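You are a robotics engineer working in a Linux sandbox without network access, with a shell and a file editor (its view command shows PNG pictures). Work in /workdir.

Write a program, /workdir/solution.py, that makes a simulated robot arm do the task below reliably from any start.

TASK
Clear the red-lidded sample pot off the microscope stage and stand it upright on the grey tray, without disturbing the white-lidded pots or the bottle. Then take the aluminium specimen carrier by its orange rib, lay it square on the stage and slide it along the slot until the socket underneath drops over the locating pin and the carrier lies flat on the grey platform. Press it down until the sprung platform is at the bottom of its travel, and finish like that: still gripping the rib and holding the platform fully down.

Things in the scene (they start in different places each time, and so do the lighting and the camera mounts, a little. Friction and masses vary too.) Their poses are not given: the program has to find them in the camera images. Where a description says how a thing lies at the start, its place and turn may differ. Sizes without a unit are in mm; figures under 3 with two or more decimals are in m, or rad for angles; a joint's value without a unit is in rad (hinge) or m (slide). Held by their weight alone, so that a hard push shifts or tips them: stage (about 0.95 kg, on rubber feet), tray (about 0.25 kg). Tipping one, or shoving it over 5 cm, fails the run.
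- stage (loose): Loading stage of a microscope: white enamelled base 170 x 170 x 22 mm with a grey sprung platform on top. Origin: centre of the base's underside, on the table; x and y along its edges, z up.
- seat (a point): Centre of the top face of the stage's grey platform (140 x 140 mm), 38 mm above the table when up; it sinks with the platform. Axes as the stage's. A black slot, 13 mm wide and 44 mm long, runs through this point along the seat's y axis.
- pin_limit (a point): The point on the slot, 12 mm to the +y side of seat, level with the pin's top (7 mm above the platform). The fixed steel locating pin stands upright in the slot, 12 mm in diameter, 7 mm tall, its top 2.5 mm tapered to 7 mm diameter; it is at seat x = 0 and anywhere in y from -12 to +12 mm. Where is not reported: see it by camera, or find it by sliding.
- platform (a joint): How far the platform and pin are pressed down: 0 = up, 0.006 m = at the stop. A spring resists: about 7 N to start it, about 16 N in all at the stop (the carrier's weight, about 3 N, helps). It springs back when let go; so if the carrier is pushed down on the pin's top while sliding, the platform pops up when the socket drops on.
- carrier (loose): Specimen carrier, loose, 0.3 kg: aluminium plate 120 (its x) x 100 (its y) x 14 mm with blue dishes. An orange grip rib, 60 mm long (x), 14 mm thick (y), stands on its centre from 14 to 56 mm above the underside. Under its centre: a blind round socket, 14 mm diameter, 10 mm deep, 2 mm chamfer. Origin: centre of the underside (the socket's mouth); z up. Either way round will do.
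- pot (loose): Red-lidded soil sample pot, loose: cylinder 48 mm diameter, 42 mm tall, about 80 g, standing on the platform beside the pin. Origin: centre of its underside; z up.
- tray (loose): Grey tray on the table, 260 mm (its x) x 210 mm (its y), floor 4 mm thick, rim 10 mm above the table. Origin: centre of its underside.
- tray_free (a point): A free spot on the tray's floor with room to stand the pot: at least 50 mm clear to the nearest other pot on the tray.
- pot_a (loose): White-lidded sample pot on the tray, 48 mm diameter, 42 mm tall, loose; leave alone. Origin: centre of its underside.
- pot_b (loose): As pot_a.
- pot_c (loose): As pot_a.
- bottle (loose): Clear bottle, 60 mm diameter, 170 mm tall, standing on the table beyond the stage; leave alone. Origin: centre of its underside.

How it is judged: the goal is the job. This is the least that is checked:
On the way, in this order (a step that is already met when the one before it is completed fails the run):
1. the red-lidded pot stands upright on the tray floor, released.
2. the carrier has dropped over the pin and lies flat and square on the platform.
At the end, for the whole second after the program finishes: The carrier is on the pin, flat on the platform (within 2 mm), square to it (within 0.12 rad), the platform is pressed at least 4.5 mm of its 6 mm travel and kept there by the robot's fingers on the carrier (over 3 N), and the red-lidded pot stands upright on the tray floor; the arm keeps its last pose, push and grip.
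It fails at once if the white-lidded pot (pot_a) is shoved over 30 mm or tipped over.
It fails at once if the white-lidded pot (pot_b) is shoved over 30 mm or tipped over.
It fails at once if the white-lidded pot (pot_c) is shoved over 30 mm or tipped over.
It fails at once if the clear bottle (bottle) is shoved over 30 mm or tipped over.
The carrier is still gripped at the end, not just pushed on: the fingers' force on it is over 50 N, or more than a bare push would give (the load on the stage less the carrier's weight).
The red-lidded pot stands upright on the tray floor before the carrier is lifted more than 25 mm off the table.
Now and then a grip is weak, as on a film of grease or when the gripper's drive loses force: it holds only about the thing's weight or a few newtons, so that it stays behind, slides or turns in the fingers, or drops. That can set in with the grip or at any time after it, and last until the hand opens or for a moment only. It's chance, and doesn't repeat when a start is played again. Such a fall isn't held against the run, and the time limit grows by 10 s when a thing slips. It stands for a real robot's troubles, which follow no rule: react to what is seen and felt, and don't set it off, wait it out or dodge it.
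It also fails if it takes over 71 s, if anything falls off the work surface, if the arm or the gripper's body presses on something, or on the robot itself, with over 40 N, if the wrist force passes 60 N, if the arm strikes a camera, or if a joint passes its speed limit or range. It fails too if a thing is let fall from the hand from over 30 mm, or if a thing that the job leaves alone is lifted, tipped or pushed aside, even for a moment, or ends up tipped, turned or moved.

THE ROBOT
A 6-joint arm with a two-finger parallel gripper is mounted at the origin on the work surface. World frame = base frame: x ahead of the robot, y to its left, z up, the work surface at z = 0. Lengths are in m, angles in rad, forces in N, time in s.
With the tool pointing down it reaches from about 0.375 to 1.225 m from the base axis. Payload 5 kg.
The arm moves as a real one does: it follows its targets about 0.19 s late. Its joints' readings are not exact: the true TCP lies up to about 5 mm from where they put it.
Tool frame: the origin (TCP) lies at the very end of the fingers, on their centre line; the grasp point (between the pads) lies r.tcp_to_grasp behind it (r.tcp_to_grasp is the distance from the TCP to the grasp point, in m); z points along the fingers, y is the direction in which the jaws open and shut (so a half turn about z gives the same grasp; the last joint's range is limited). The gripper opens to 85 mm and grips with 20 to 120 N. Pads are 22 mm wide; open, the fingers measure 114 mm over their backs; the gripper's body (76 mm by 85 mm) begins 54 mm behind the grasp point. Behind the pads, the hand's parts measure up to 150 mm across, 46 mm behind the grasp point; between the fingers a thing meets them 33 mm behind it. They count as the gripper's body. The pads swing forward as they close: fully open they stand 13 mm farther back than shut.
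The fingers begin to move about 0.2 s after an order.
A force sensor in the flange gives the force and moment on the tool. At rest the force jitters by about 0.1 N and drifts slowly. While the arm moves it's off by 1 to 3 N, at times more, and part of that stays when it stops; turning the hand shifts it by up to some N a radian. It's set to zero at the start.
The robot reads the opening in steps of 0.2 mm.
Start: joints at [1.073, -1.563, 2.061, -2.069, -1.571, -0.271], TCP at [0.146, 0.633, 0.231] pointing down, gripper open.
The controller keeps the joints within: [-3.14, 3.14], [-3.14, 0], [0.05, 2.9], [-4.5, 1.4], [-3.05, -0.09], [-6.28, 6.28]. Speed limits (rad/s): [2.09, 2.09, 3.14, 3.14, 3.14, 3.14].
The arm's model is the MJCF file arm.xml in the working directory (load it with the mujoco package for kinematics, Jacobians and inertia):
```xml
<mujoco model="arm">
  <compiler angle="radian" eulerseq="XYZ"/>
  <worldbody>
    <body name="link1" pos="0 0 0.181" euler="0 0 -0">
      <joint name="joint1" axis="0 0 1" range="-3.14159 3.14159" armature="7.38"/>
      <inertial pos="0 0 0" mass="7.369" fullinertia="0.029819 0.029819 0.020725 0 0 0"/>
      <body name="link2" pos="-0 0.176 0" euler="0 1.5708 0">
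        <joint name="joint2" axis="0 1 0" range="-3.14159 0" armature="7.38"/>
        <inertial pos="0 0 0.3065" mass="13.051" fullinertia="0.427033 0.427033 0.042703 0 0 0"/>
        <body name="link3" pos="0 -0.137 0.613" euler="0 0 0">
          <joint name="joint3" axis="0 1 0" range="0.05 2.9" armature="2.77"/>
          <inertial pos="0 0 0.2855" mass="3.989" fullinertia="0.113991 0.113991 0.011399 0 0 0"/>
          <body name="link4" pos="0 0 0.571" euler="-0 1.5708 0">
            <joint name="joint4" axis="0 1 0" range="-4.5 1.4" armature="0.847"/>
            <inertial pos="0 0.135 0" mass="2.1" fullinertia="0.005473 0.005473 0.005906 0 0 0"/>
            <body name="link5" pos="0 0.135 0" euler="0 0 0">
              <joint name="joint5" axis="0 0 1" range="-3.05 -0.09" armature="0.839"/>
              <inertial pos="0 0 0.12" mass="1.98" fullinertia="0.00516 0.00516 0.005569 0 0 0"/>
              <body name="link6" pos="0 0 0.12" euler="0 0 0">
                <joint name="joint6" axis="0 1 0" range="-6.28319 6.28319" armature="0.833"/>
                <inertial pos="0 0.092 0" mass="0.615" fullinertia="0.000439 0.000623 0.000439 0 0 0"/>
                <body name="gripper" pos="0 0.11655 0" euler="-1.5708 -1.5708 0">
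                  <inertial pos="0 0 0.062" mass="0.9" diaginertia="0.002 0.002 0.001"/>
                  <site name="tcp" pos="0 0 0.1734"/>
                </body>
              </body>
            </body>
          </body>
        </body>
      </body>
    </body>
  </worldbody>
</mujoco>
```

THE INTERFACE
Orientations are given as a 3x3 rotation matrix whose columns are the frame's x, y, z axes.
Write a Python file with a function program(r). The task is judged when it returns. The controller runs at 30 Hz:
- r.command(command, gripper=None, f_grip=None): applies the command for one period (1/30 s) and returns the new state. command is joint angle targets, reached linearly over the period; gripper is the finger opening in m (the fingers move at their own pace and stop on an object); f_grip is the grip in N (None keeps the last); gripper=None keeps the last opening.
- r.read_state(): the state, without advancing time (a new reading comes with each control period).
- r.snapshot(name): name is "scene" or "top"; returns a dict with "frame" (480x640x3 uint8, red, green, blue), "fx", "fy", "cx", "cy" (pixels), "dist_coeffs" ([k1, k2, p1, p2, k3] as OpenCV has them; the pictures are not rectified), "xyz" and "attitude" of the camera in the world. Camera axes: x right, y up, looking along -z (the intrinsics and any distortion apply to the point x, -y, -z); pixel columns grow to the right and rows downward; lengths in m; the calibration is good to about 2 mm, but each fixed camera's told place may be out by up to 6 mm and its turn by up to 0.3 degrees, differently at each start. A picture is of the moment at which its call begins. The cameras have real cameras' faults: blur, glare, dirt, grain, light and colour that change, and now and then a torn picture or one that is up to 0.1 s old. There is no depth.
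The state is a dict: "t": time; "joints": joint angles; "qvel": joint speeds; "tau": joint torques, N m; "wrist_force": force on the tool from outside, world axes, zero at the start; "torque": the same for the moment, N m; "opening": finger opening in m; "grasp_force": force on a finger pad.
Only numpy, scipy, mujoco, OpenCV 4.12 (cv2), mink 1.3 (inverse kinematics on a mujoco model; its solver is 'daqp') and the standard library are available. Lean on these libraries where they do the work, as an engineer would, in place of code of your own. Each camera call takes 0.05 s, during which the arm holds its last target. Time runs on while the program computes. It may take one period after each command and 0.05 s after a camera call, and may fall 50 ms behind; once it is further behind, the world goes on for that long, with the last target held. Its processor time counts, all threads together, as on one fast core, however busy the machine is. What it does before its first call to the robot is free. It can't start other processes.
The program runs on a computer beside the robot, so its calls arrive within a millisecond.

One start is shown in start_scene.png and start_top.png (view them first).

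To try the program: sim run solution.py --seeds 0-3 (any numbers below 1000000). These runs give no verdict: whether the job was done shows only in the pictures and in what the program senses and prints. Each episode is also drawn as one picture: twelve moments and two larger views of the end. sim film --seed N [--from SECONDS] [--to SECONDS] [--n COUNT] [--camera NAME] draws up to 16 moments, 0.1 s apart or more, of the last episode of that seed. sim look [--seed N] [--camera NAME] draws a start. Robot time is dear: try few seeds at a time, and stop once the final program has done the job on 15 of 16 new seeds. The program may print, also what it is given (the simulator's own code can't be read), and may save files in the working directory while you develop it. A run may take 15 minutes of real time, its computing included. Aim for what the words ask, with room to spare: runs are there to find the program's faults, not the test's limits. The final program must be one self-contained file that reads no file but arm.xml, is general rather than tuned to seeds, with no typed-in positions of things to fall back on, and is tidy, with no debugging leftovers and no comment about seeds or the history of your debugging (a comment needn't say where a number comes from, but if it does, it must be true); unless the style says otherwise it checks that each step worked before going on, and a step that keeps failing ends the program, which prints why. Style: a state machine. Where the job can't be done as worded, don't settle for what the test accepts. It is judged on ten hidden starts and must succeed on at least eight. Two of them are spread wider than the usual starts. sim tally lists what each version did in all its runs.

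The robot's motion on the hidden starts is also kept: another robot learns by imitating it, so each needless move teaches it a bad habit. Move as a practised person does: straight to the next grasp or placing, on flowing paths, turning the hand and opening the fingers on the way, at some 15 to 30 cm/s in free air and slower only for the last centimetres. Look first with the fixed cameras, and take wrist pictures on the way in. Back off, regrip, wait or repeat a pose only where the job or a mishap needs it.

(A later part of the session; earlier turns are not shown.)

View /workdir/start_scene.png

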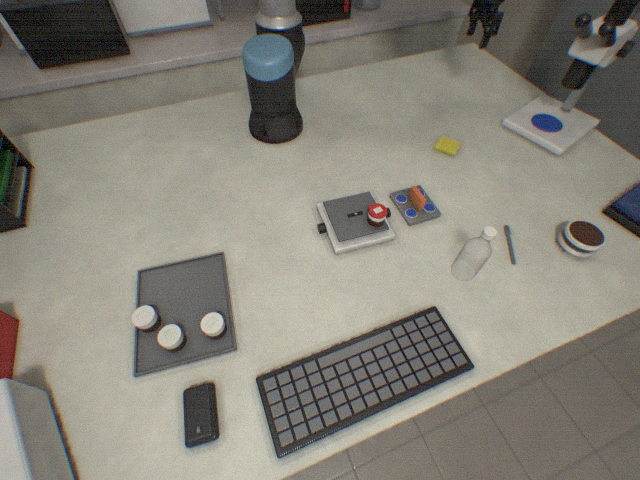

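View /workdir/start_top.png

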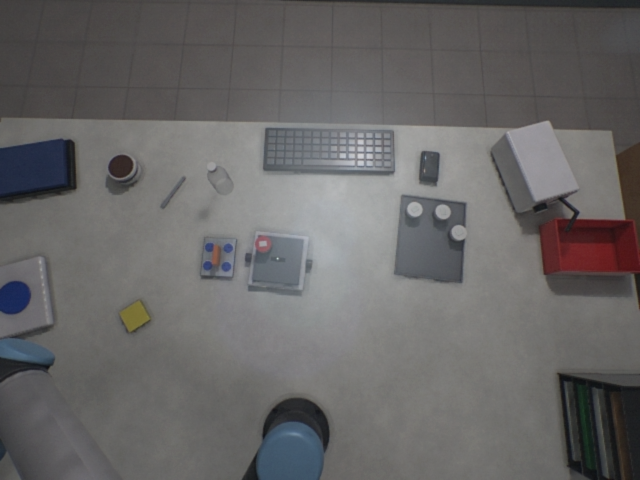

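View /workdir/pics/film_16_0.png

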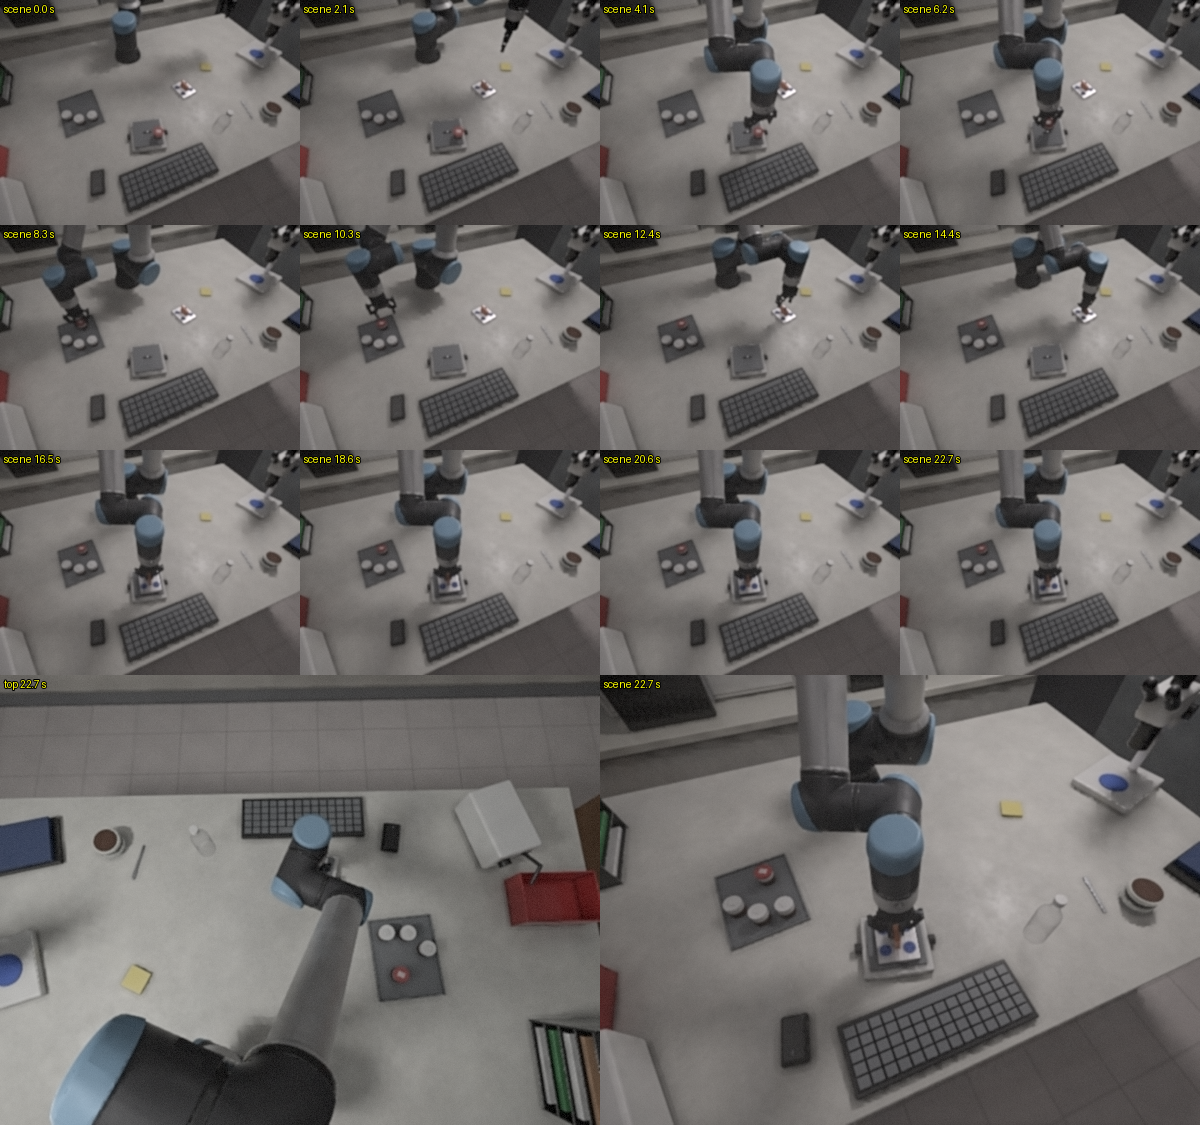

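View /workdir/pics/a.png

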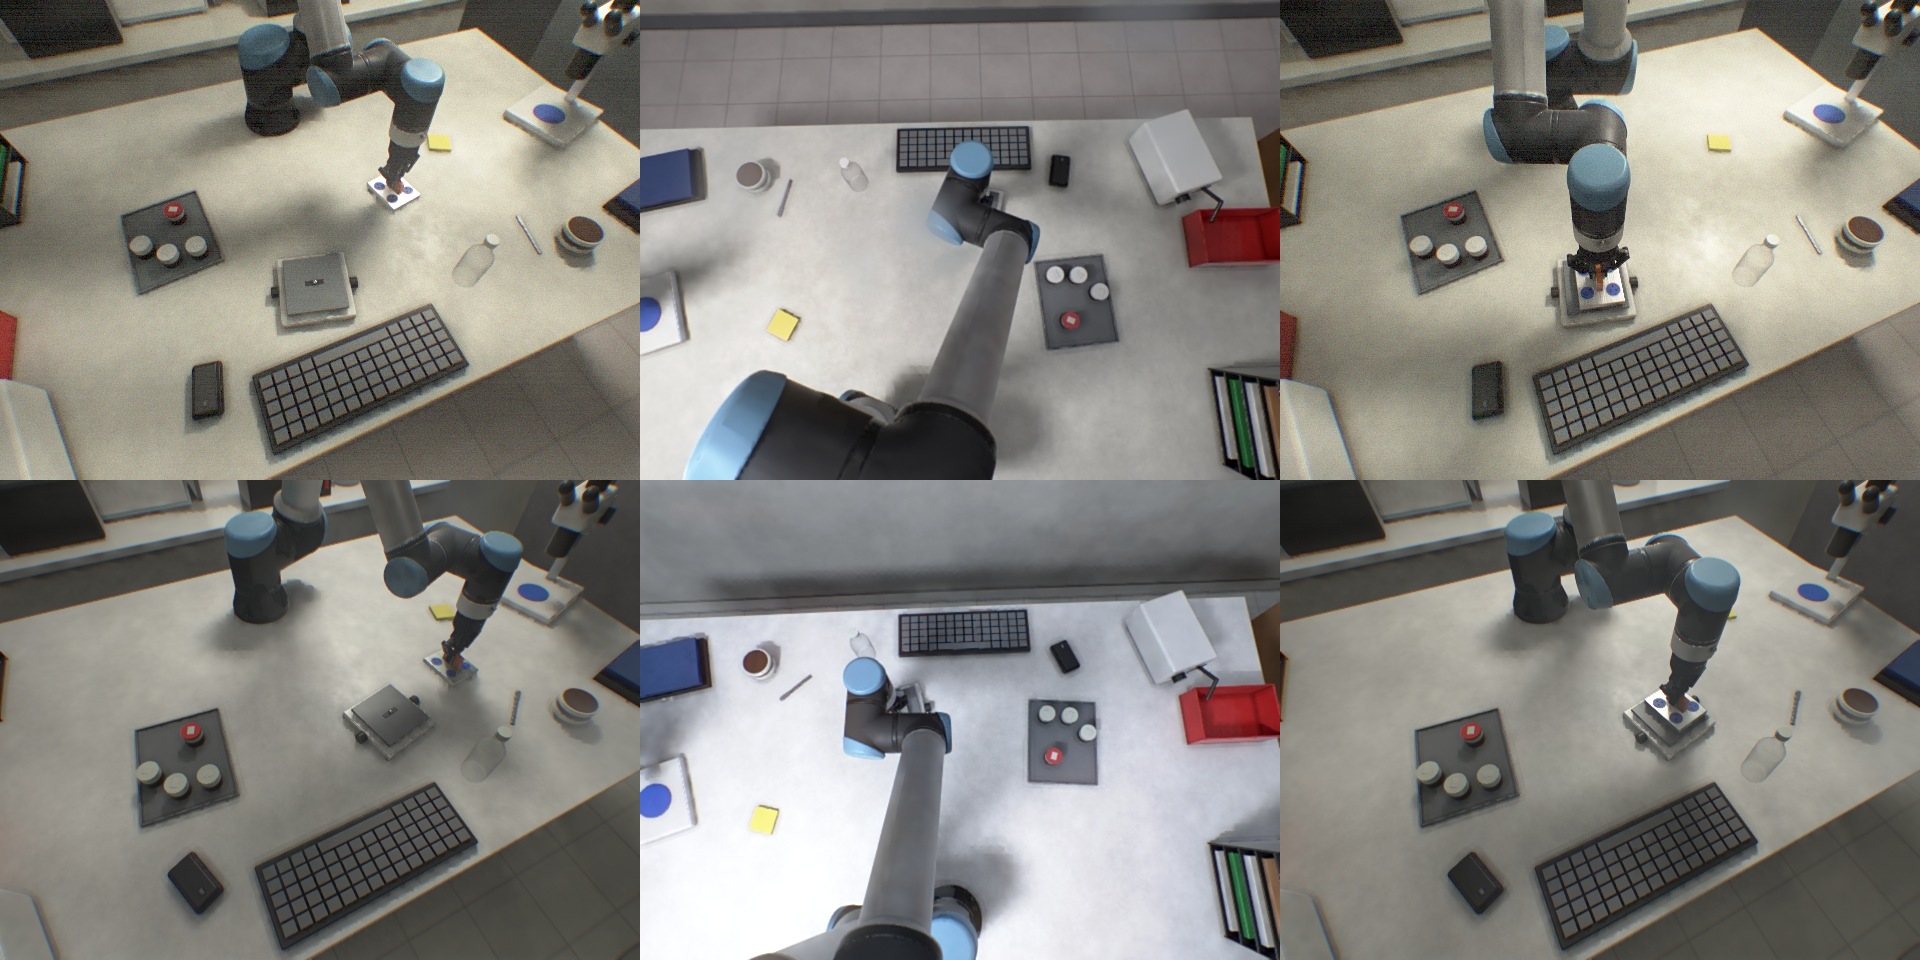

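```bash
cd /workdir; cat > solution.py <<'E'
"""Clear the red pot off the microscope stage, then seat the carrier on the pin and hold it down.

The two fixed cameras give the layout. They and the arm disagree by more than the socket's lead-in,
so the carrier in the hand is lined up with the slot in one camera, and the pin is found by feel.
"""
from collections import Counter, deque

import cv2
import mink
import mujoco
import numpy as np
from scipy import fft
from scipy.ndimage import gaussian_filter1d
from scipy.optimize import differential_evolution
from scipy.spatial.transform import Rotation, Slerp

cv2.setNumThreads(1)

# Sizes of things (m).
BASE_SIDE, PLATFORM_SIDE, PLATFORM_Z, PLATFORM_TRAVEL = 0.170, 0.140, 0.038, 0.006
SLOT_SIZE, PIN_RANGE, PIN_HEIGHT = (0.013, 0.044), 0.012, 0.007
POT_RADIUS, POT_HEIGHT = 0.024, 0.042
TRAY_SIZE, TRAY_FLOOR, TRAY_RIM = np.array([0.260, 0.210]), 0.004, 0.010
RIB_THICKNESS, RIB_TOP = 0.014, 0.056
DISH_OFFSET, DISH_RADIUS, DISH_Z = 0.029, 0.015, 0.016
BOTTLE_RADIUS = 0.030

# The robot (m, s).
DT = 1 / 30
WORK_CENTRE, WORK_HALF = np.array([0.55, 0.0]), (0.42, 0.78)    # the area searched, in front of the arm
INNER_REACH = 0.42
FINGERS_HALF, HAND_HALF = (0.012, 0.057), (0.043, 0.075)
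SENSOR_TO_TCP = 0.29

# How the job is done (m, m/s, N).
CRUISE, ACCELERATION, APPROACH_SPEED, SLIDE_SPEED = 0.28, 0.7, 0.05, 0.012
POT_HOLD, POT_GRIP = 0.014, 20          # the fingertips' height above the thing's underside, and the grip
RIB_HOLD, RIB_GRIP = 0.022, 80
CARRY_HEIGHT = 0.085                    # of a carried thing's underside
SLIDE_LEAD = 0.011                      # the carrier is laid down this far short of the pin
SLIDE_SINK = 0.0015                     # the spring is pushed in this far while sliding
PRESS_LOAD = 25
MAX_TRIES = 5


class Failure(Exception):
    """The job cannot go on."""


# ---------------------------------------------------------------- geometry

def rot2(angle):
    return np.array([[np.cos(angle), -np.sin(angle)], [np.sin(angle), np.cos(angle)]])


def wrap(angle, period):
    return (angle + period / 2) % period - period / 2


def turns(period, n):
    return (np.arange(n) / n - 0.5) * period


def to_world(pose, local):
    return np.asarray(local) @ rot2(pose[2]).T + pose[:2]


def to_local(pose, xy):
    return (xy - pose[:2]) @ rot2(pose[2])


def at_height(xy, z):
    return np.concatenate([xy, np.broadcast_to(z, xy.shape[:-1])[..., None]], axis=-1)


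def grid(centre, half, step):
    nx, ny = np.round(np.broadcast_to(half, 2) / step).astype(int)
    return np.stack(np.meshgrid(centre[0] + step * np.arange(-nx, nx + 1),
                                centre[1] + step * np.arange(-ny, ny + 1), indexing="ij"), axis=-1)


def pointing_down(yaw):
    """The tool's attitude with its x axis at the given yaw."""
    return Rotation.from_euler("xz", [np.pi, yaw])


def circle(radius, centre=(0, 0), n=32):
    """An outline: rows of (x, y, outward normal x, outward normal y)."""
    angle = turns(2 * np.pi, n)
    normal = np.c_[np.cos(angle), np.sin(angle)]
    return np.c_[radius * normal + centre, normal]


def rectangle(size, step):
    """An outline, leaving out the corners."""
    sides = []
    for axis in (0, 1):
        length = size[1 - axis]
        for sign in (-1, 1):
            side = np.zeros((int(length / step), 4))
            side[:, axis], side[:, 2 + axis] = sign * size[axis] / 2, sign
            side[:, 1 - axis] = np.linspace(-0.44, 0.44, len(side)) * length
            sides.append(side)
    return np.vstack(sides)


LID = circle(POT_RADIUS)
SLOT = rectangle(SLOT_SIZE, 0.002)
PLATFORM = rectangle((PLATFORM_SIDE, PLATFORM_SIDE), 0.006)
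STAGE = np.vstack([PLATFORM, SLOT])
TRAY = rectangle(TRAY_SIZE, 0.008)
DISHES = np.vstack([circle(DISH_RADIUS, (i * DISH_OFFSET, j * DISH_OFFSET), 24) for i in (-1, 1) for j in (-1, 1)])
RIB = np.array([(x, 0, z) for x in np.linspace(-0.026, 0.026, 9) for z in np.linspace(0.028, 0.054, 4)])


# ---------------------------------------------------------------- vision

class View:
    """One camera's picture, white-balanced on the table, with its geometry."""

    def __init__(self, shots, correction):
        self.cam = shots[0]
        self.xyz = self.cam["xyz"] + correction
        frame = shots[0]["frame"]
        if len(shots) == 3:    # the median removes a torn picture
            a, b, c = (shot["frame"] for shot in shots)
            frame = np.maximum(np.minimum(a, b), np.minimum(np.maximum(a, b), c))
        self.rgb = frame.astype(np.float32)
        table = self.sample(at_height(grid(WORK_CENTRE, (0.25, 0.45), 0.02), 0.0))
        self.white = np.median(table.reshape(-1, 3), axis=0)

    def sample(self, points):
        cam = self.cam
        p = (points - self.xyz) @ cam["attitude"]
        x, y = -p[..., 0] / p[..., 2], p[..., 1] / p[..., 2]
        k1, k2, p1, p2, k3 = cam["dist_coeffs"]
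        r2 = x * x + y * y
        gain = 1 + r2 * (k1 + r2 * (k2 + r2 * k3))
        u = cam["fx"] * (x * gain + 2 * p1 * x * y + p2 * (r2 + 2 * x * x)) + cam["cx"]
        v = cam["fy"] * (y * gain + p1 * (r2 + 2 * y * y) + 2 * p2 * x * y) + cam["cy"]
        return cv2.remap(self.rgb, u.astype(np.float32), v.astype(np.float32), cv2.INTER_CUBIC,
                         borderMode=cv2.BORDER_REPLICATE)

    def read(self, channel, points):
        """How red, orange, blue, bright or dark the picture is at a 2-D array of world points."""
        r, g, b = cv2.split(np.maximum(self.sample(points), 0) / self.white)
        total = r + g + b + 0.3
        if channel == "red":
            return 3 * np.maximum(np.minimum(r - g, r - 2 * g + b), 0) / total
        if channel == "orange":
            return 3 * np.maximum(np.minimum(r - g, 2 * (g - b)), 0) / total
        if channel == "blue":
            return 3 * np.maximum(b - np.maximum(r, g), 0) / total
        return np.sqrt(total / total.mean()) * (2 if channel == "bright" else -2)


class EdgeMap:
    """A channel's edges on a level plane. Edges above the knee saturate, so shape counts, not contrast."""

    def __init__(self, view, channel, z, centre, half, step, knee=0.06):
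        self.xy, self.step = grid(centre, half, step), step
        self.value = view.read(channel, at_height(self.xy, z))
        slope = -np.dstack(np.gradient(cv2.GaussianBlur(self.value, (0, 0), 1.1)))
        self.edges = slope / (np.linalg.norm(slope, axis=2, keepdims=True) + np.float32(knee))

    def along(self, points, normals):
        """The edge strength at points, along normals; both are 2-D arrays of x + iy."""
        cell = ((points - complex(*self.xy[0, 0])) / self.step).astype(np.complex64)
        edge = cv2.remap(self.edges, cell.imag.copy(), cell.real.copy(), cv2.INTER_LINEAR)
        return edge[..., 0] * normals.real + edge[..., 1] * normals.imag


def as_complex(xy):
    return (xy[..., 0] + 1j * xy[..., 1]).astype(np.complex64)


def responses(views, channel, z, outline, yaws, centre, half, step):
    """A grid, and how well the outline fits all views together at each yaw and each cell of it."""
    maps = [EdgeMap(view, channel, z, centre, half, step, 0.05) for view in views]
    edges = as_complex(cv2.GaussianBlur(sum(m.edges for m in maps), (3, 3), 0))
    points, normals = as_complex(outline[:, :2]) / step, as_complex(outline[:, 2:])
    shape = [fft.next_fast_len(n + int(np.abs(points).max()) + 1) for n in edges.shape]
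    spectrum = fft.fft2(edges, shape)
    scores = []
    for turn in np.exp(1j * np.asarray(yaws)):
        kernel = np.zeros(shape, np.complex64)
        cells = np.round(-turn * points)
        np.add.at(kernel, (cells.real.astype(int), cells.imag.astype(int)), np.conj(turn * normals))
        scores.append(fft.ifft2(spectrum * fft.fft2(kernel)).real[:edges.shape[0], :edges.shape[1]])
    return maps[0].xy, np.array(scores) / len(outline) / len(views)


def search(views, channel, z, outline, yaws=(0.0,), centre=WORK_CENTRE, half=WORK_HALF, step=0.005):
    """An outline's rough pose (x, y, yaw), and its score."""
    xy, scores = responses(views, channel, z, outline, yaws, centre, half, step)
    k, i, j = np.unravel_index(scores.argmax(), scores.shape)
    return np.r_[xy[i, j], yaws[k]], scores.max()


def refine(view, channel, z, outline, pose, span=0.012, yaw_span=0.0):
    """An outline's best pose within the spans of a rough one, and its score."""
    points, normals = as_complex(outline[:, :2]), as_complex(outline[:, 2:])
    half = np.abs(points).max() + span + 0.005
    edge_map = EdgeMap(view, channel, z, pose, half, max(0.00125, half / 90))
    for n in (max(3, int(span / 0.002)), 3, 3):
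        shifts = np.linspace(-span, span, 2 * n + 1)
        yaws = np.linspace(-yaw_span, yaw_span, 9 if yaw_span else 1)
        poses = pose + np.stack(np.meshgrid(shifts, shifts, yaws), axis=-1).reshape(-1, 3)
        turn = np.exp(1j * poses[:, 2:]).astype(np.complex64)
        scores = edge_map.along(as_complex(poses)[:, None] + turn * points, turn * normals).mean(axis=1)
        pose, span, yaw_span = poses[scores.argmax()], span / n, yaw_span / 3
    return pose, scores.max()


def refine_in_all(views, *args):
    """The views' mean pose, each weighted by its score, and the best score."""
    poses, scores = zip(*(refine(view, *args) for view in views))
    return np.average(poses, axis=0, weights=np.maximum(scores, 0.01) ** 2), max(scores)


def fit_stage(view, pose):
    """Fit the slot and those edges of the platform whose side faces the camera does not see."""
    pose, _ = refine(view, "dark", PLATFORM_Z, STAGE, pose, 0.010, 0.1)
    clean = PLATFORM[PLATFORM[:, 2:] @ to_local(pose, view.xyz[:2]) < 0.1 * view.xyz[2]]
    return refine(view, "dark", PLATFORM_Z, np.vstack([clean, SLOT]), pose, 0.004, 0.03)


def find_pin(view, stage):
    """The pin's place along the slot, from the glint on its top."""
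    local = grid((0, 0), (0.002, PIN_RANGE + 0.002), 0.0005)
    shine = view.read("bright", at_height(to_world(stage, local), PLATFORM_Z + PIN_HEIGHT - 0.001))
    return np.clip(local[0, gaussian_filter1d(shine.mean(axis=0), 3).argmax(), 1], -PIN_RANGE, PIN_RANGE)


def find_white_pots(views, tray):
    xy, scores = responses(views, "bright", TRAY_FLOOR + POT_HEIGHT, LID, [0.0], tray, 0.18, 0.004)
    scores = scores[0] * (np.abs(to_local(tray, xy)) < TRAY_SIZE / 2 - 0.01).all(axis=-1)
    pots = []
    for _ in range(3):
        pots.append(xy.reshape(-1, 2)[scores.argmax()])
        scores = scores * (np.linalg.norm(xy - pots[-1], axis=-1) > 1.7 * POT_RADIUS)
    return np.array(pots)


def find_bottle(views, centre):
    """The bottle's place, from its faint silhouette: two upright sides and the near rim of its foot."""
    places = grid(centre, 0.36, 0.008).reshape(-1, 2)
    foot = as_complex(places)[:, None]
    side, plane = np.linspace(0.01, 0.11, 7), 0.055
    height = np.r_[side, np.zeros(3), side]
    bearing = np.exp(1j * np.pi * np.r_[np.full(7, -0.5), -0.3, 0, 0.3, np.full(7, 0.5)])
    score = 0
    for view in views:
        edge_map = EdgeMap(view, "dark", plane, centre, 0.44, 0.004, 0.01)
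        contrast = cv2.morphologyEx(cv2.blur(edge_map.value, (3, 3)), cv2.MORPH_GRADIENT, np.ones((5, 5)))
        edge_map.edges[contrast > 0.35] = 0
        eye = as_complex(view.xyz)
        normals = (eye - foot) / np.abs(eye - foot) * bearing
        points = eye + (foot + BOTTLE_RADIUS * normals - eye) * (view.xyz[2] - plane) / (view.xyz[2] - height)
        support = edge_map.along(points, normals)
        weakest = np.min([part.mean(axis=1) for part in np.split(support, [7, 10], axis=1)], axis=0)
        score = score + weakest + support.mean(axis=1)
    return places[score.argmax()]


def find_flat_carrier(views, z, **area):
    """The pose of the carrier lying flat at height z. The dishes form a square; the rib settles the turn."""
    rough, _ = search(views, "blue", z + DISH_Z, DISHES, turns(np.pi / 2, 8), **area)
    pose, score = refine_in_all(views, "blue", z + DISH_Z, DISHES, rough, 0.012, 0.2)

    def rib_colour(candidate):
        rib = at_height(to_world(candidate, RIB[:, :2]), z + RIB[:, 2])
        return sum(view.read("orange", rib[None]).mean() for view in views)

    pose = max(pose, pose + [0, 0, np.pi / 2], key=rib_colour)
    return np.r_[pose[:2], wrap(pose[2], np.pi)], score


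def fit_colours(views, parts, bounds):
    """The pose (position, attitude) at which a thing's parts best show their colours, and its score.

    parts: (channel, points on the thing, weight). bounds: of x, y, z, roll, pitch and yaw.
    """
    def cost(poses):
        frames = Rotation.from_euler("xyz", poses[3:].T).as_matrix()
        total = 0
        for channel, points, weight in parts:
            world = points @ frames.transpose(0, 2, 1) + poses[:3].T[:, None]
            total -= weight * sum(np.tanh(view.read(channel, world) / 0.4).mean(axis=1) for view in views)
        return total / len(views)

    best = differential_evolution(cost, bounds, strategy="rand1bin", mutation=(0.3, 0.7), recombination=0.9,
                                  popsize=12, maxiter=90, tol=0.002, polish=False, vectorized=True,
                                  updating="deferred", seed=np.random.default_rng(0))
    return best.x[:3], Rotation.from_euler("xyz", best.x[3:]), -best.fun


def find_leaning_carrier(views, near):
    """The full pose of a carrier that may lean on something."""
    def rings(change):
        return at_height(DISHES[::2, :2] + change * DISHES[::2, 2:], DISH_Z)

    parts = [("blue", rings(-0.003), 1.0), ("blue", rings(-0.009), 0.5), ("blue", rings(0.003), -1.0),
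             ("orange", RIB, 1.0)]
    bounds = [(near[0] - 0.03, near[0] + 0.03), (near[1] - 0.03, near[1] + 0.03), (-0.005, 0.055),
              (-0.6, 0.6), (-0.6, 0.6), (-np.pi / 2, np.pi / 2)]
    return fit_colours(views, parts, bounds)


# ---------------------------------------------------------------- motion

def bezier(a, b, c):
    t = np.linspace(0, 1, 25)[:, None]
    return (1 - t) ** 2 * np.asarray(a) + 2 * t * (1 - t) * np.asarray(b) + t ** 2 * np.asarray(c)


def arch(start, goal, rise, height, drop, obstacles):
    """A path that rises, crosses at a height and drops, bowed just enough to pass (centre, radius) obstacles.

    Its rows are x, y, z and the share of the hand's turn that is done by then.
    """
    span = goal[:2] - start[:2]
    length = max(np.linalg.norm(span), 1e-6)
    corner = min(0.12 / length, 0.5)
    first = max(height, start[2])
    slope = height - first
    up = bezier((0, min(start[2] + rise, first)), (0, first), (corner, first + slope * corner))
    down = bezier((1 - corner, height - slope * corner), (1, height), (1, min(goal[2] + drop, height)))
    share, z = np.vstack([(0, start[2]), up, np.linspace(up[-1], down[0], 40)[1:-1], down, (1, goal[2])]).T
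    line = start[:2] + share[:, None] * span
    sideways = (4 * share * (1 - share))[:, None] * np.array([-span[1], span[0]]) / length

    def cost(bow):
        intrusion = 0
        for centre, radius in obstacles:
            distance = np.linalg.norm(line + bow * sideways - centre, axis=1)
            intrusion += max(0, min(radius, distance[0], distance[-1]) - distance.min())
        return abs(bow) + 10 * intrusion

    bow = min(np.linspace(-0.3, 0.3, 31) * length, key=cost)
    return np.c_[line + bow * sideways, z, share * share * (3 - 2 * share)]


def timed(path, end_speed):
    """The path resampled at the control rate, within the limits of speed and acceleration."""
    def resample(rows, at, where):
        return np.column_stack([np.interp(where, at, column) for column in rows.T])

    distance = np.r_[0, np.cumsum(np.linalg.norm(np.diff(path, axis=0) * [1, 1, 1, 0.03], axis=1))]
    even, step = np.linspace(0, distance[-1], max(5, int(distance[-1] / 0.002)), retstep=True)
    path = resample(path, distance, even)
    bend = np.gradient(np.gradient(path[:, :3], step, axis=0), step, axis=0)
    bend = np.linalg.norm(gaussian_filter1d(bend, 3, axis=0), axis=1)
    squared = np.minimum(CRUISE ** 2, 1.5 * ACCELERATION / (bend + 1e-6))
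    squared[0], squared[-1] = 0, end_speed ** 2
    gain = 2 * ACCELERATION * even
    squared = np.minimum.accumulate(squared - gain) + gain
    squared = np.minimum.accumulate((squared + 0.6 * gain)[::-1])[::-1] - 0.6 * gain
    speed = np.sqrt(np.maximum(squared, 0))
    time = np.r_[0, np.cumsum(2 * step / (speed[1:] + speed[:-1]))]
    return resample(path, time, np.linspace(0, time[-1], int(np.ceil(time[-1] / DT)) + 1)[1:])


class Arm:
    """Cartesian targets and force readings on top of the joint interface."""

    def __init__(self, robot):
        self.robot = robot
        model = mujoco.MjModel.from_xml_path("arm.xml")
        self.commanded, self.measured = mink.Configuration(model), mink.Configuration(model)
        self.task = mink.FrameTask("tcp", "site", position_cost=1.0, orientation_cost=0.5)
        self.wrenches, self.zero = deque(maxlen=15), np.zeros(6)
        self.order = {}
        self.update(robot.read_state())
        self.commanded.update(self.state["joints"])
        self.target = self.tcp.copy()
        self.attitude = Rotation.from_matrix(self.measured.data.site("tcp").xmat.reshape(3, 3))

    def update(self, state):
        self.state = state
        self.measured.update(state["joints"])
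        self.tcp = self.measured.data.site("tcp").xpos.copy()
        self.wrenches.append(np.r_[state["wrist_force"], state["torque"]])

    @property
    def wrench(self):
        """Force and moment since the last tare."""
        return self.wrenches[-1] - self.zero

    @property
    def load(self):
        return self.wrench[2]

    @property
    def yaw(self):
        x_axis = self.attitude.apply([1, 0, 0])
        return np.arctan2(x_axis[1], x_axis[0])

    def tare(self):
        self.zero = np.median(self.wrenches, axis=0)

    def fingers(self, opening, grip=None):
        """Order an opening; it goes out with the next step."""
        self.order = {"gripper": opening, "f_grip": grip}

    def step(self, velocity=(0, 0, 0)):
        self.target = self.target + DT * np.asarray(velocity)
        self.task.set_target(mink.SE3.from_rotation_and_translation(
            mink.SO3.from_matrix(self.attitude.as_matrix()), self.target))
        for _ in range(2):
            self.commanded.integrate_inplace(mink.solve_ik(self.commanded, [self.task], 1.0, "daqp", 1e-8), 1.0)
        order, self.order = self.order, {}
        self.update(self.robot.command(self.commanded.q, **order))

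    def wait(self, seconds, until=lambda: False):
        """Hold still until the condition is met; False if the time runs out."""
        for _ in range(round(seconds / DT)):
            self.step()
            if until():
                return True
        return False

    def travel(self, goal, attitude, rise, height, drop, obstacles, end_speed=0.0):
        """Move along an arch, turning on the way; yields the share done after each step."""
        turn = Slerp([0, 1], Rotation.concatenate([self.attitude, attitude]))
        for row in timed(arch(self.target, goal, rise, height, drop, obstacles), end_speed):
            self.target, self.attitude = row[:3], turn(np.clip(row[3], 0, 1))
            self.step()
            yield row[3]

    def sink_speed(self, contact_z, touch_speed):
        """The vertical velocity that slows to the touch speed just above an expected contact."""
        return -np.clip(touch_speed + 6 * (self.target[2] - contact_z - 0.002), touch_speed, APPROACH_SPEED)

    def holds(self, width):
        return abs(self.state["opening"] - width) < 0.006

    def grips(self, width, grip):
        return self.holds(width) and self.state["grasp_force"] > 0.7 * grip

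    def finish_closing(self, width, grip):
        """Wait for the closing fingers; True if they have a firm grip of the right width."""
        self.wait(1.3, lambda: self.grips(width, grip) or self.state["opening"] < width - 0.008)
        self.step()
        return self.grips(width, grip)

    def let_go(self, opening):
        self.fingers(opening)
        self.wait(1.0, lambda: self.state["opening"] > opening - 0.012)


# ---------------------------------------------------------------- the job

class Job:
    """The state machine: each state is a method that returns the next state, or None when done."""

    def __init__(self, robot):
        self.robot, self.arm = robot, Arm(robot)
        self.corrections = {"top": np.zeros(3), "scene": np.zeros(3)}
        self.trouble = "none"
        self.pot_placed = False

    def run(self):
        state, tries = self.survey, Counter()
        while state:
            tries[state] += 1
            if tries[state] > MAX_TRIES:
                raise Failure(f"{state.__name__} keeps failing ({self.trouble})")
            state = state()

    def mishap(self, trouble, state):
        self.trouble = trouble
        print(f"{self.arm.state['t']:.1f} s: {trouble}")
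        return state

    def look(self, camera, shots=1):
        return View([self.robot.snapshot(camera) for _ in range(shots)], self.corrections[camera])

    def look_with_both(self):
        return [self.look("top", 3), self.look("scene", 3)]

    def obstacles(self):
        """What the TCP's path keeps away from: the arm's own base and the bottle."""
        return [(np.zeros(2), INNER_REACH), (self.bottle, BOTTLE_RADIUS + 0.11)]

    def floor_under(self, xy):
        if (np.abs(to_local(self.stage, xy)) < PLATFORM_SIDE / 2).all():
            return PLATFORM_Z
        return TRAY_FLOOR if (np.abs(to_local(self.tray, xy)) < TRAY_SIZE / 2).all() else 0.0

    # ------------------------------------------------------------ looking

    def survey(self):
        views = self.look_with_both()
        lid_z = PLATFORM_Z + POT_HEIGHT
        rough, _ = search(views, "red", lid_z, LID)
        lids, lid_scores = zip(*(refine(view, "red", lid_z, LID, rough, 0.016) for view in views))
        if max(lid_scores) < 0.35:
            return self.mishap("the red pot is not to be seen", self.survey)
        pot = lids[np.argmax(lid_scores)]
        if min(lid_scores) > 0.2:    # shift both cameras so that they agree on the pot
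            pot = np.mean(lids, axis=0)
            for camera, view, lid in zip(("top", "scene"), views, lids):
                self.corrections[camera] += pot - lid
                view.xyz += pot - lid
        self.pot = np.r_[pot[:2], PLATFORM_Z]

        rough, _ = search(views, "dark", PLATFORM_Z, STAGE, turns(np.pi, 30), pot, 0.17, 0.004)
        stages, stage_scores = zip(*(fit_stage(view, rough) for view in views))
        self.stage = np.r_[stages[1][:2], np.mean(stages, axis=0)[2]]
        self.stage_score = stage_scores[1]
        self.pin_sightings = [find_pin(view, stage) for view, stage in zip(views, stages)]

        carrier, carrier_score = find_flat_carrier(views, 0.0)
        self.carrier = np.r_[carrier[:2], 0.0], Rotation.from_euler("z", carrier[2])

        rough, _ = search(views, "dark", TRAY_RIM, TRAY, turns(np.pi, 30), step=0.008)
        self.tray, tray_score = refine_in_all(views, "dark", TRAY_RIM, TRAY, rough, 0.016, 0.08)
        self.white_pots = find_white_pots(views, self.tray)
        self.bottle = find_bottle(views, (self.stage[:2] + carrier[:2]) / 2)
        for name, score in ("stage", max(stage_scores)), ("carrier", carrier_score), ("tray", tray_score):
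            if score < 0.27:
                return self.mishap(f"the {name} is not to be seen", self.survey)
        return self.fetch_pot

    def stand_clear(self, xy):
        """Lift the empty hand and swing it aside, so that both cameras see the place."""
        arm = self.arm
        bearing = np.arctan2(xy[1], xy[0]) + 0.6
        goal = np.r_[0.5 * np.cos(bearing), 0.5 * np.sin(bearing), 0.2]
        for _ in arm.travel(goal, pointing_down(arm.yaw), 0.05, goal[2], 0.0, self.obstacles()):
            pass
        arm.wait(0.3)

    def pot_stands_at(self, view, place):
        """The pot's place if the view shows it upright near the given one, or None."""
        lid, score = refine(view, "red", place[2] + POT_HEIGHT, LID, np.r_[place[:2], 0])
        return np.r_[lid[:2], place[2]] if score > 0.35 else None

    def find_pot(self):
        """The pot is not where it should be: it has stayed behind, or fallen."""
        self.arm.let_go(0.085)
        if not self.pot_placed and np.linalg.norm(self.arm.tcp[:2] - self.pot[:2]) < 0.15:
            place = self.pot_stands_at(self.look("scene", 3), self.pot)
            if place is not None and np.linalg.norm(place - self.pot) < 0.008:
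                self.pot = place
                return self.fetch_pot
        if not self.pot_placed:
            self.stand_clear(self.arm.tcp)
        self.pot_placed = False
        views = self.look_with_both()
        rough, _ = max((search(views, "red", z + POT_HEIGHT, LID) for z in (0.0, PLATFORM_Z)), key=lambda f: f[1])
        floor = self.floor_under(rough[:2])
        places = [self.pot_stands_at(view, np.r_[rough[:2], floor]) for view in views]
        places = [place for place in places if place is not None]
        if not places:
            raise Failure("the red pot is not standing anywhere in view")
        self.pot = np.mean(places, axis=0)
        if floor == TRAY_FLOOR and (np.abs(to_local(self.tray, self.pot[:2])) < TRAY_SIZE / 2 - 0.04).all():
            self.pot_placed = True
            return self.fetch_carrier
        return self.fetch_pot

    def find_carrier(self):
        """The carrier is not in the hand: it has stayed behind, or fallen."""
        arm = self.arm
        arm.let_go(0.045)
        place, attitude = self.carrier
        if place[2] == 0 and np.linalg.norm(arm.tcp[:2] - place[:2]) < 0.15:
            was = np.r_[place[:2], attitude.as_euler("xyz")[2]]
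            pose, score = refine(self.look("scene", 3), "blue", DISH_Z, DISHES, was, 0.016, 0.15)
            if score > 0.25 and np.linalg.norm(pose[:2] - place[:2]) < 0.012:
                self.carrier = np.r_[pose[:2], 0.0], Rotation.from_euler("z", pose[2])
                return self.fetch_carrier
        area = {"centre": arm.tcp.copy(), "half": 0.25}
        self.stand_clear(arm.tcp)
        views = self.look_with_both()
        rough, _ = max((search(views, "blue", z + DISH_Z, DISHES, turns(np.pi / 2, 8), **area)
                        for z in (0.0, 0.02, 0.04)), key=lambda f: f[1])
        place, attitude, score = find_leaning_carrier(views, rough)
        if score < 0.4:
            raise Failure("the carrier is not in view with its rib up")
        if place[2] < 0.008:
            pose, _ = find_flat_carrier(views, 0.0, centre=place, half=0.1)
            place, attitude = np.r_[pose[:2], 0.0], Rotation.from_euler("z", pose[2])
        self.carrier = place, attitude
        return self.fetch_carrier

    # ------------------------------------------------------------ the pot

    def reach(self, goal, attitude, drop, opening):
        """Take the empty hand to a grasp; False if it meets something on the way down."""
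        arm = self.arm
        height = max(0.10, goal[2] + drop + 0.04)
        for done in arm.travel(goal, attitude, 0.035, height, drop, self.obstacles()):
            if done > 0.1 and opening is not None:
                arm.fingers(opening)
                opening = None
            if done < 0.95:
                arm.tare()
            elif arm.load > 12:
                arm.target = arm.tcp + [0, 0, 0.005]
                return False
        return True

    def pot_grasp_yaw(self):
        """The yaw nearest the carrier's that leaves room for the hand and the fingers."""
        things = [(self.bottle[None], BOTTLE_RADIUS + 0.03, HAND_HALF),
                  (self.white_pots, POT_RADIUS + 0.015, FINGERS_HALF)]
        if self.pot[2] < PLATFORM_Z:
            base = rectangle((BASE_SIDE, BASE_SIDE + 0.04), 0.01)[:, :2]
            things.append((to_world(self.stage, base), 0.015, FINGERS_HALF))
        preferred = self.carrier[1].as_euler("xyz")[2]

        def cost(yaw):
            shortfall = 0
            for points, room, half in things:
                outside = np.maximum(np.abs(to_local(np.r_[self.pot[:2], yaw], points)) - half, 0)
                shortfall += max(0, room - np.linalg.norm(outside, axis=1).min())
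            return abs(yaw - preferred) + 200 * shortfall

        return min(preferred + turns(np.pi, 36), key=cost)

    def fetch_pot(self):
        arm = self.arm
        if not self.reach(self.pot + [0, 0, POT_HOLD], pointing_down(self.pot_grasp_yaw()), 0.038, 0.085):
            return self.mishap("the fingers met something above the pot", self.find_pot)
        return self.grip_pot

    def grip_pot(self):
        arm = self.arm
        arm.fingers(0.0, POT_GRIP)
        if arm.finish_closing(2 * POT_RADIUS, POT_GRIP):
            return self.place_pot
        if arm.holds(2 * POT_RADIUS):
            arm.let_go(0.075)
            return self.mishap("the grip on the pot is weak", self.grip_pot)
        return self.mishap("the fingers missed the pot", self.find_pot)

    def free_spot(self):
        """The nearest place on the tray that is well clear of the rim and the other pots."""
        spots = to_world(self.tray, grid((0, 0), TRAY_SIZE / 2 - 0.055, 0.005).reshape(-1, 2))
        room = np.linalg.norm(spots[:, None] - self.white_pots, axis=2).min(axis=1)
        shortfall = np.maximum(0.115 - room, 0) + np.maximum(INNER_REACH - np.linalg.norm(spots, axis=1), 0)
        return spots[np.argmin(np.linalg.norm(spots - self.pot[:2], axis=1) + 10 * shortfall)]

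    def place_pot(self):
        arm = self.arm
        spot, contact_z = self.free_spot(), TRAY_FLOOR + POT_HOLD
        obstacles = self.obstacles() + [(pot, 0.07) for pot in self.white_pots]
        for _ in arm.travel(np.r_[spot, contact_z + 0.02], pointing_down(arm.yaw), 0.015,
                            CARRY_HEIGHT + POT_HOLD, 0.015, obstacles, APPROACH_SPEED):
            if not arm.holds(2 * POT_RADIUS):
                return self.mishap("the pot slipped out of the hand", self.find_pot)
        arm.tare()
        while arm.load < 4 and arm.tcp[2] > contact_z - 0.004:
            arm.step([0, 0, arm.sink_speed(contact_z, 0.007)])
            if not arm.holds(2 * POT_RADIUS):
                return self.mishap("the pot slipped out of the hand", self.find_pot)
        arm.target[2] = arm.tcp[2] + 0.0003
        arm.let_go(0.072)
        self.pot, self.pot_placed = np.r_[spot, TRAY_FLOOR], True
        return self.fetch_carrier

    # ------------------------------------------------------------ the carrier

    def fetch_carrier(self):
        place, attitude = self.carrier
        opening = 0.045 if place[2] == 0 else 0.065
        if not self.reach(place + attitude.apply([0, 0, RIB_HOLD]), attitude * pointing_down(0.0), 0.045, opening):
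            return self.mishap("the fingers met something above the rib", self.find_carrier)
        return self.grip_carrier

    def grip_carrier(self):
        """While the fingers close, check the pot on the tray and take a clear look at the stage."""
        arm = self.arm
        arm.fingers(0.0, RIB_GRIP)
        arm.step()
        view = self.look("scene", 3)
        if self.pot_stands_at(view, self.pot) is None and self.pot_stands_at(self.look("top", 3), self.pot) is None:
            return self.mishap("the pot is not standing where it was put", self.find_pot)
        stage, score = fit_stage(view, self.stage)
        if score > 0.85 * self.stage_score:
            self.stage = np.r_[stage[:2], (stage[2] + self.stage[2]) / 2]
            self.pin_sightings.append(find_pin(view, stage))
        self.pin = np.median(self.pin_sightings)
        if arm.finish_closing(RIB_THICKNESS, RIB_GRIP):
            return self.carry_carrier
        if arm.holds(RIB_THICKNESS):
            arm.let_go(0.045)
            return self.mishap("the grip on the rib is weak", self.grip_carrier)
        return self.mishap("the fingers missed the rib", self.find_carrier)

    def see_carrier(self, underside_z, span):
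        """Where the scene camera sees the held carrier, given its height; None if it does not."""
        guess = np.r_[self.arm.tcp[:2] + self.offset, self.arm.yaw]
        pose, score = refine(self.look("scene"), "blue", underside_z + DISH_Z, DISHES, guess, span)
        return pose[:2] if score > 0.17 else None

    def measure_offset(self, underside_z, span):
        """Update the offset from the TCP, as the joints tell it, to the carrier, as the scene camera does."""
        seen = self.see_carrier(underside_z, span)
        if seen is not None:
            self.offset = seen - self.arm.tcp[:2]

    def over_slot(self, across, along):
        """The TCP's place that puts the socket at a point on the platform."""
        return to_world(self.stage, [across, along]) - self.offset

    def carry_carrier(self):
        arm = self.arm
        self.offset = np.zeros(2)
        self.heading = np.sign(self.pin - to_local(self.stage, arm.tcp[:2])[1]) or 1.0
        yaw = arm.yaw + wrap(self.stage[2] - arm.yaw, np.pi)
        self.contact_z = PLATFORM_Z + PIN_HEIGHT + RIB_HOLD
        goal = np.r_[self.over_slot(0, self.pin - self.heading * SLIDE_LEAD), self.contact_z + 0.028]
        for _ in arm.travel(goal, pointing_down(yaw), 0.035, CARRY_HEIGHT + RIB_HOLD + 0.01, 0.0,
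                            self.obstacles(), APPROACH_SPEED):
            if not arm.holds(RIB_THICKNESS):
                return self.mishap("the carrier slipped out of the hand", self.find_carrier)
        arm.tare()
        for tick in range(round(2.5 / DT)):
            if not arm.holds(RIB_THICKNESS):
                return self.mishap("the carrier slipped out of the hand", self.find_carrier)
            if arm.load > 5 or arm.tcp[2] < self.contact_z + 0.003:
                break
            if tick == 8:
                self.measure_offset(arm.tcp[2] - RIB_HOLD, 0.014)
            error = self.over_slot(0, self.pin - self.heading * SLIDE_LEAD) - arm.target[:2]
            arm.step(np.r_[8 * error, arm.sink_speed(self.contact_z, 0.014)])
        if arm.load < 2.5:
            arm.tare()
        return self.lay_carrier

    def lay_carrier(self):
        """Bring the carrier to bear on the pin, with the spring pushed in a little."""
        arm = self.arm
        while arm.tcp[2] > self.contact_z - 0.02:
            if not arm.holds(RIB_THICKNESS):
                return self.mishap("the carrier slipped out of the hand", self.find_carrier)
            if arm.load < 5:
                arm.step([0, 0, -0.014])
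                continue
            self.touch_z = arm.tcp[2]
            arm.target[2] = self.touch_z - SLIDE_SINK
            arm.wait(0.13)
            if arm.load > 5.5:
                return self.slide
        raise Failure("the carrier met nothing where the stage should be")

    def lever(self):
        """How far along the rib from its middle the load bears on the carrier."""
        wrench = self.arm.wrench
        moment = wrench[3:] - np.cross([0, 0, -SENSOR_TO_TCP - RIB_HOLD], wrench[:3])
        return abs(moment @ self.arm.attitude.apply([0, 1, 0])) / max(wrench[2], 1.0)

    def slide(self):
        """Slide along the slot until the pin springs up into the socket; passes beside it follow a miss."""
        arm = self.arm
        self.seated = self.blocked = False
        if not arm.grips(RIB_THICKNESS, RIB_GRIP):
            return self.mishap("the grip on the rib is weak", self.regrip)
        if self.touch_z > self.contact_z + 0.003 and self.lever() > 0.04:
            return self.mishap("the carrier has turned in the fingers", self.regrip)
        self.measure_offset(PLATFORM_Z + PIN_HEIGHT - SLIDE_SINK, 0.018)
        along = to_local(self.stage, arm.tcp[:2] + self.offset)[1]
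        heading = np.sign(self.pin - along) or 1.0
        end = heading * (PIN_RANGE + 0.003)
        course = [(0, along + 0.002 * heading), (0, end), (0, -end),
                  (0.004, -end), (0.004, end), (-0.004, end), (-0.004, -end)]
        for point in course:
            way = self.over_slot(*point) - arm.target[:2]
            steps = max(1, round(np.linalg.norm(way) / SLIDE_SPEED / DT))
            for _ in range(steps):
                arm.step(np.r_[way / steps / DT, 0])
                if not arm.grips(RIB_THICKNESS, RIB_GRIP):
                    return self.mishap("the grip on the rib is weak", self.regrip)
                if arm.load < 4:
                    return self.press
                if np.linalg.norm(arm.wrench[:2]) > 10:
                    self.blocked = True
                    arm.target[:2] = arm.tcp[:2]
                    return self.press
        return self.mishap("the socket did not drop over the pin", self.regrip)

    def press(self):
        """Push down to the stop, yielding sideways to the pin."""
        arm = self.arm
        steady = 0
        for _ in range(round(7 / DT)):
            if not arm.holds(RIB_THICKNESS):
                return self.mishap("the carrier slipped out of the hand", self.find_carrier)
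            side = arm.wrench[:2]
            give = 0.0005 * side * max(0, 1 - 2.0 / (np.linalg.norm(side) + 1e-6))
            sink = 0.012 if arm.load < 11 else 0.0003 * (PRESS_LOAD - arm.load)
            arm.step(np.r_[give, -sink])
            steady = steady + 1 if abs(arm.load - PRESS_LOAD) < 4 else 0
            if steady == 6:
                return self.verify
        return self.mishap("the platform did not come to its stop", self.regrip)

    def verify(self):
        """The carrier is seated if it is seen at the pin, or was felt and seen to sink by the pin's height too."""
        arm = self.arm
        seen = self.see_carrier(PLATFORM_Z - PLATFORM_TRAVEL, 0.012)
        sank = self.touch_z - arm.tcp[2] > PLATFORM_TRAVEL + 0.65 * PIN_HEIGHT
        if seen is None:
            self.seated = self.seated or sank
        else:
            from_pin = np.linalg.norm(seen - to_world(self.stage, [0, self.pin]))
            from_hand = np.linalg.norm(seen - arm.tcp[:2] - self.offset)
            self.seated = from_pin < (0.006 if self.blocked or self.seated else 0.003) or (sank and from_hand < 0.0025)
        arm.step()
        if not self.seated:
            return self.mishap("the carrier is not down over the pin", self.regrip)
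        if not arm.grips(RIB_THICKNESS, RIB_GRIP):
            return self.mishap("the grip on the rib is weak", self.regrip)
        if self.lever() > 0.04:
            return self.mishap("the carrier is not flat on the platform", self.regrip)
        if arm.load < PRESS_LOAD - 5:
            return self.mishap("the push has slackened", self.press)
        return None

    def regrip(self):
        """Ease off, let the carrier settle on the stage, and take the rib afresh."""
        arm = self.arm
        for _ in range(round(1.5 / DT)):
            if arm.load < 8:
                break
            arm.step([0, 0, 0.012])
        arm.target[2] = arm.tcp[2]
        arm.let_go(0.036)
        grasp_z = self.contact_z - (PIN_HEIGHT if self.seated else 0)
        while abs(grasp_z - arm.target[2]) > 0.0005:
            arm.step([0, 0, np.clip((grasp_z - arm.target[2]) / DT, -APPROACH_SPEED, APPROACH_SPEED)])
        arm.fingers(0.0, RIB_GRIP)
        if arm.finish_closing(RIB_THICKNESS, RIB_GRIP):
            return self.press if self.seated else self.lay_carrier
        if arm.holds(RIB_THICKNESS):
            return self.mishap("the grip on the rib is weak", self.regrip)
        return self.mishap("the fingers missed the rib", self.find_carrier)


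def program(r):
    try:
        Job(r).run()
        print("Done: the pot is on the tray and the carrier is held down on the pin.")
    except Failure as failure:
        print(f"Stopped: {failure}.")
E
cat > dev/trace.py <<'E'

def _trace():
    np.set_printoptions(precision=1,suppress=True,linewidth=200)
    def wrapm(name):
        f=getattr(Job,name)
        def g(self):
            out=f(self); a=self.arm
            extra=''
            if name=='survey': extra=f'pot {self.pot*1e3} stage {self.stage*1e3} pins {np.array(self.pin_sightings)*1e3} car {self.carrier[0]*1e3} bottle {self.bottle*1e3}'
            if name in('lay_carrier','press'): extra=f'lever {self.lever()*1e3:.0f} touch {(getattr(self,"touch_z",0)-self.contact_z)*1e3:.1f}'
            if name in('slide','press','lay_carrier'): extra+=f' socket-pin {(to_local(self.stage,a.tcp[:2]+self.offset)-[0,self.pin])*1e3} pins {np.array(self.pin_sightings)*1e3}'
            if name=='find_pot': extra=f'{self.pot*1e3}'
            if name=='find_carrier': extra=f'{self.carrier[0]*1e3} {self.carrier[1].as_euler("xyz",degrees=True)}'
            if extra or name in ('place_pot','regrip'): print(f'{a.state["t"]:5.2f} {name} tcp {a.tcp*1e3} F {a.wrench[:3]} g {a.state["grasp_force"]:.0f} {extra}')
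            return out
        g.__name__=name; setattr(Job,name,g)
    for n in 'survey find_pot find_carrier place_pot lay_carrier slide press verify regrip'.split(): wrapm(n)
    sc=Job.see_carrier; rf=refine; last={}
    def refine2(*a,**k):
        o=rf(*a,**k); last['s']=o[1]; return o
    globals()['refine']=refine2
    def see(self,z,span,*k):
        o=sc(self,z,span,*k)
        if o is None: print('      see NONE',last)
        else: print(f'      see z {z*1e3:.0f} score {last["s"]:.2f} d_off {(o-self.arm.tcp[:2]-self.offset)*1e3} from pin {(to_local(self.stage,o)-[0,self.pin])*1e3}')
        return o
    Job.see_carrier=see
_trace()
E
cat > dev/run.sh <<'E'
#!/bin/bash
# usage: run.sh seeds [inject.py]
cd /workdir; cat solution.py dev/trace.py $2 dev/logwrap.py > dev/traced.py; sim run dev/traced.py --seeds $1 | grep -v "printed:" | tee -a dev/history.txt
E
chmod +x dev/run.sh; dev/run.sh 2-5
```

```text
seed 2: ran (17.98 s, 0.38 s of it while the program computed)
  peaks (forces smoothed over 0.04 s; joint_speed as a share of its limit): {'wrist_N': 24.35, 'joint_speed': 0.34}
     0.00 survey tcp [146.2 633.4 231.3] F [0. 0. 0.] g 0 pot [649.7 135.   38. ] stage [ 631.1   89.  -194. ] pins [-4.5 -3.5] car [473.7 233.7   0. ] bottle [720.4 241.3]
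     7.88 place_pot tcp [ 572.2 -240.9   17.8] F [0.  0.3 0.2] g 0 
          see z 68 score 0.40 d_off [0.4 1.1] from pin [-0.7 12.5]
    13.72 lay_carrier tcp [632.3  95.4  66.5] F [-1.4  0.7  8.6] g 79 lever 16 touch 0.6 socket-pin [ 0.1 11. ] pins [-4.5 -3.5 -2.5]
          see z 44 score 0.41 d_off [-0.9  0.7] from pin [-0.9 11.5]
    14.80 slide tcp [631.5  85.5  66.4] F [ 0.2 -1.8  2.4] g 78  socket-pin [0.3 1.6] pins [-4.5 -3.5 -2.5]
    16.53 press tcp [631.2  83.3  54.7] F [-7.   0.4 27.3] g 82 lever 8 touch 0.6 socket-pin [ 0.4 -0.6] pins [-4.5 -3.5 -2.5]
          see z 32 score 0.41 d_off [0.2 0. ] from pin [ 0.6 -0.5]
    Done: the pot is on the tray and the carrier is held down on the pin.
    saved 30889
seed 3: ran (25.78 s, 0.27 s of it while the program computed)
  peaks (forces smoothed over 0.04 s; joint_speed as a share of its limit): {'wrist_N': 22.94, 'joint_speed': 0.3}
     0.00 survey tcp [146.2 633.4 231.3] F [0. 0. 0.] g 0 pot [579.1  -8.9  38. ] stage [606.5 -54.5  61.7] pins [9.  7.5] car [409.7 317.1   0. ] bottle [796.1 211.3]
    5.1 s: the pot slipped out of the hand
     5.12 place_pot tcp [577.2 -27.4  83.8] F [1.  0.6 0.4] g 0 
     8.27 find_pot tcp [442.3 233.1 200. ] F [ 0.4 -1.   0.1] g 0 [576.1 -27.7  38. ]
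    14.03 place_pot tcp [ 541.7 -325.    18. ] F [-0.3  0.7  1. ] g 0 
          see z 68 score 0.42 d_off [-1.1 -0.7] from pin [-1.7 11.2]
    21.13 lay_carrier tcp [607.5 -34.9  66.5] F [-1.3  2.3  8.6] g 59 lever 7 touch 0.7 socket-pin [ 0.1 11. ] pins [9.  7.5 7. ]
          see z 44 score 0.41 d_off [-1.3  0.2] from pin [-1.2 11.3]
    22.15 slide tcp [609.4 -43.9  66.5] F [ 1.  -3.4  1.3] g 58  socket-pin [0.3 2.2] pins [9.  7.5 7. ]
    24.32 press tcp [609.9 -46.5  48.7] F [-4.5  2.6 25.5] g 60 lever 8 touch 0.7 socket-pin [ 0.7 -0.4] pins [9.  7.5 7. ]
          see z 32 score 0.38 d_off [-0.7  0. ] from pin [-0.  -0.4]
    Done: the pot is on the tray and the carrier is held down on the pin.
    saved 32192
seed 4: ran (18.99 s, 0.23 s of it while the program computed)
  peaks (forces smoothed over 0.04 s; joint_speed as a share of its limit): {'wrist_N': 23.65, 'joint_speed': 0.31}
     0.00 survey tcp [146.2 633.4 231.3] F [0. 0. 0.] g 0 pot [666.3 -40.1  38. ] stage [ 647.4  -84.3 -210. ] pins [7.5 8. ] car [459.4 325.3   0. ] bottle [785.4 216.5]
     8.12 place_pot tcp [ 434.8 -269.3   17.5] F [0.8 0.5 0.3] g 0 
          see z 68 score 0.43 d_off [-0.4 -1.3] from pin [-0.8 10.3]
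    15.16 lay_carrier tcp [652.  -64.4  66.5] F [-1.6  0.2  8.1] g 79 lever 3 touch 0.6 socket-pin [ 0.1 10.9] pins [7.5 8.  8. ]
          see z 44 score 0.44 d_off [-0.7  0.2] from pin [-0.6 11. ]
    15.94 slide tcp [651.4 -71.3  66.5] F [ 0.4 -1.3  2.3] g 78  socket-pin [0.3 4.2] pins [7.5 8.  8. ]
    17.61 press tcp [651.2 -73.5  54.7] F [-5.5  2.2 26.2] g 81 lever 2 touch 0.6 socket-pin [0.6 2. ] pins [7.5 8.  8. ]
          see z 32 score 0.43 d_off [0.2 0.2] from pin [0.8 2.2]
    Done: the pot is on the tray and the carrier is held down on the pin.
    saved 29851
seed 5: ran (18.24 s, 0.28 s of it while the program computed)
  peaks (forces smoothed over 0.04 s; joint_speed as a share of its limit): {'wrist_N': 23.17, 'joint_speed': 0.3}
     0.00 survey tcp [146.2 633.4 231.3] F [0. 0. 0.] g 0 pot [640.1  68.1  38. ] stage [663.7  19.4 -99.4] pins [-8.  -8.5] car [574.5 300.1   0. ] bottle [755.1 231.8]
     7.84 place_pot tcp [ 418.4 -178.9   17.5] F [-0.1  0.4  0.6] g 0 
          see z 68 score 0.39 d_off [-0.7 -1.6] from pin [-1.1 10.2]
    14.01 lay_carrier tcp [664.5  24.2  66.4] F [-1.7  0.3  9.5] g 79 lever 3 touch 0.6 socket-pin [ 0.1 11. ] pins [-8.  -8.5 -9. ]
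          see z 44 score 0.41 d_off [-0.4  0.7] from pin [-0.4 11.6]
    15.12 slide tcp [664.2  13.3  66.4] F [ 1.  -1.8  2.7] g 78  socket-pin [0.3 0.8] pins [-8.  -8.5 -9. ]
    16.86 press tcp [664.5  10.8  54.6] F [-6.8  0.9 26.8] g 82 lever 13 touch 0.6 socket-pin [ 0.9 -1.7] pins [-8.  -8.5 -9. ]
          see z 32 score 0.41 d_off [-1.1  0.2] from pin [-0.2 -1.6]
    Done: the pot is on the tray and the carrier is held down on the pin.
    saved 30741
seed 2 drawn, picture: /workdir/pics/film_20_2.png
seed 3 drawn, picture: /workdir/pics/film_20_3.png
seed 4 drawn, picture: /workdir/pics/film_20_4.png
seed 5 drawn, picture: /workdir/pics/film_20_5.png
4 run
```

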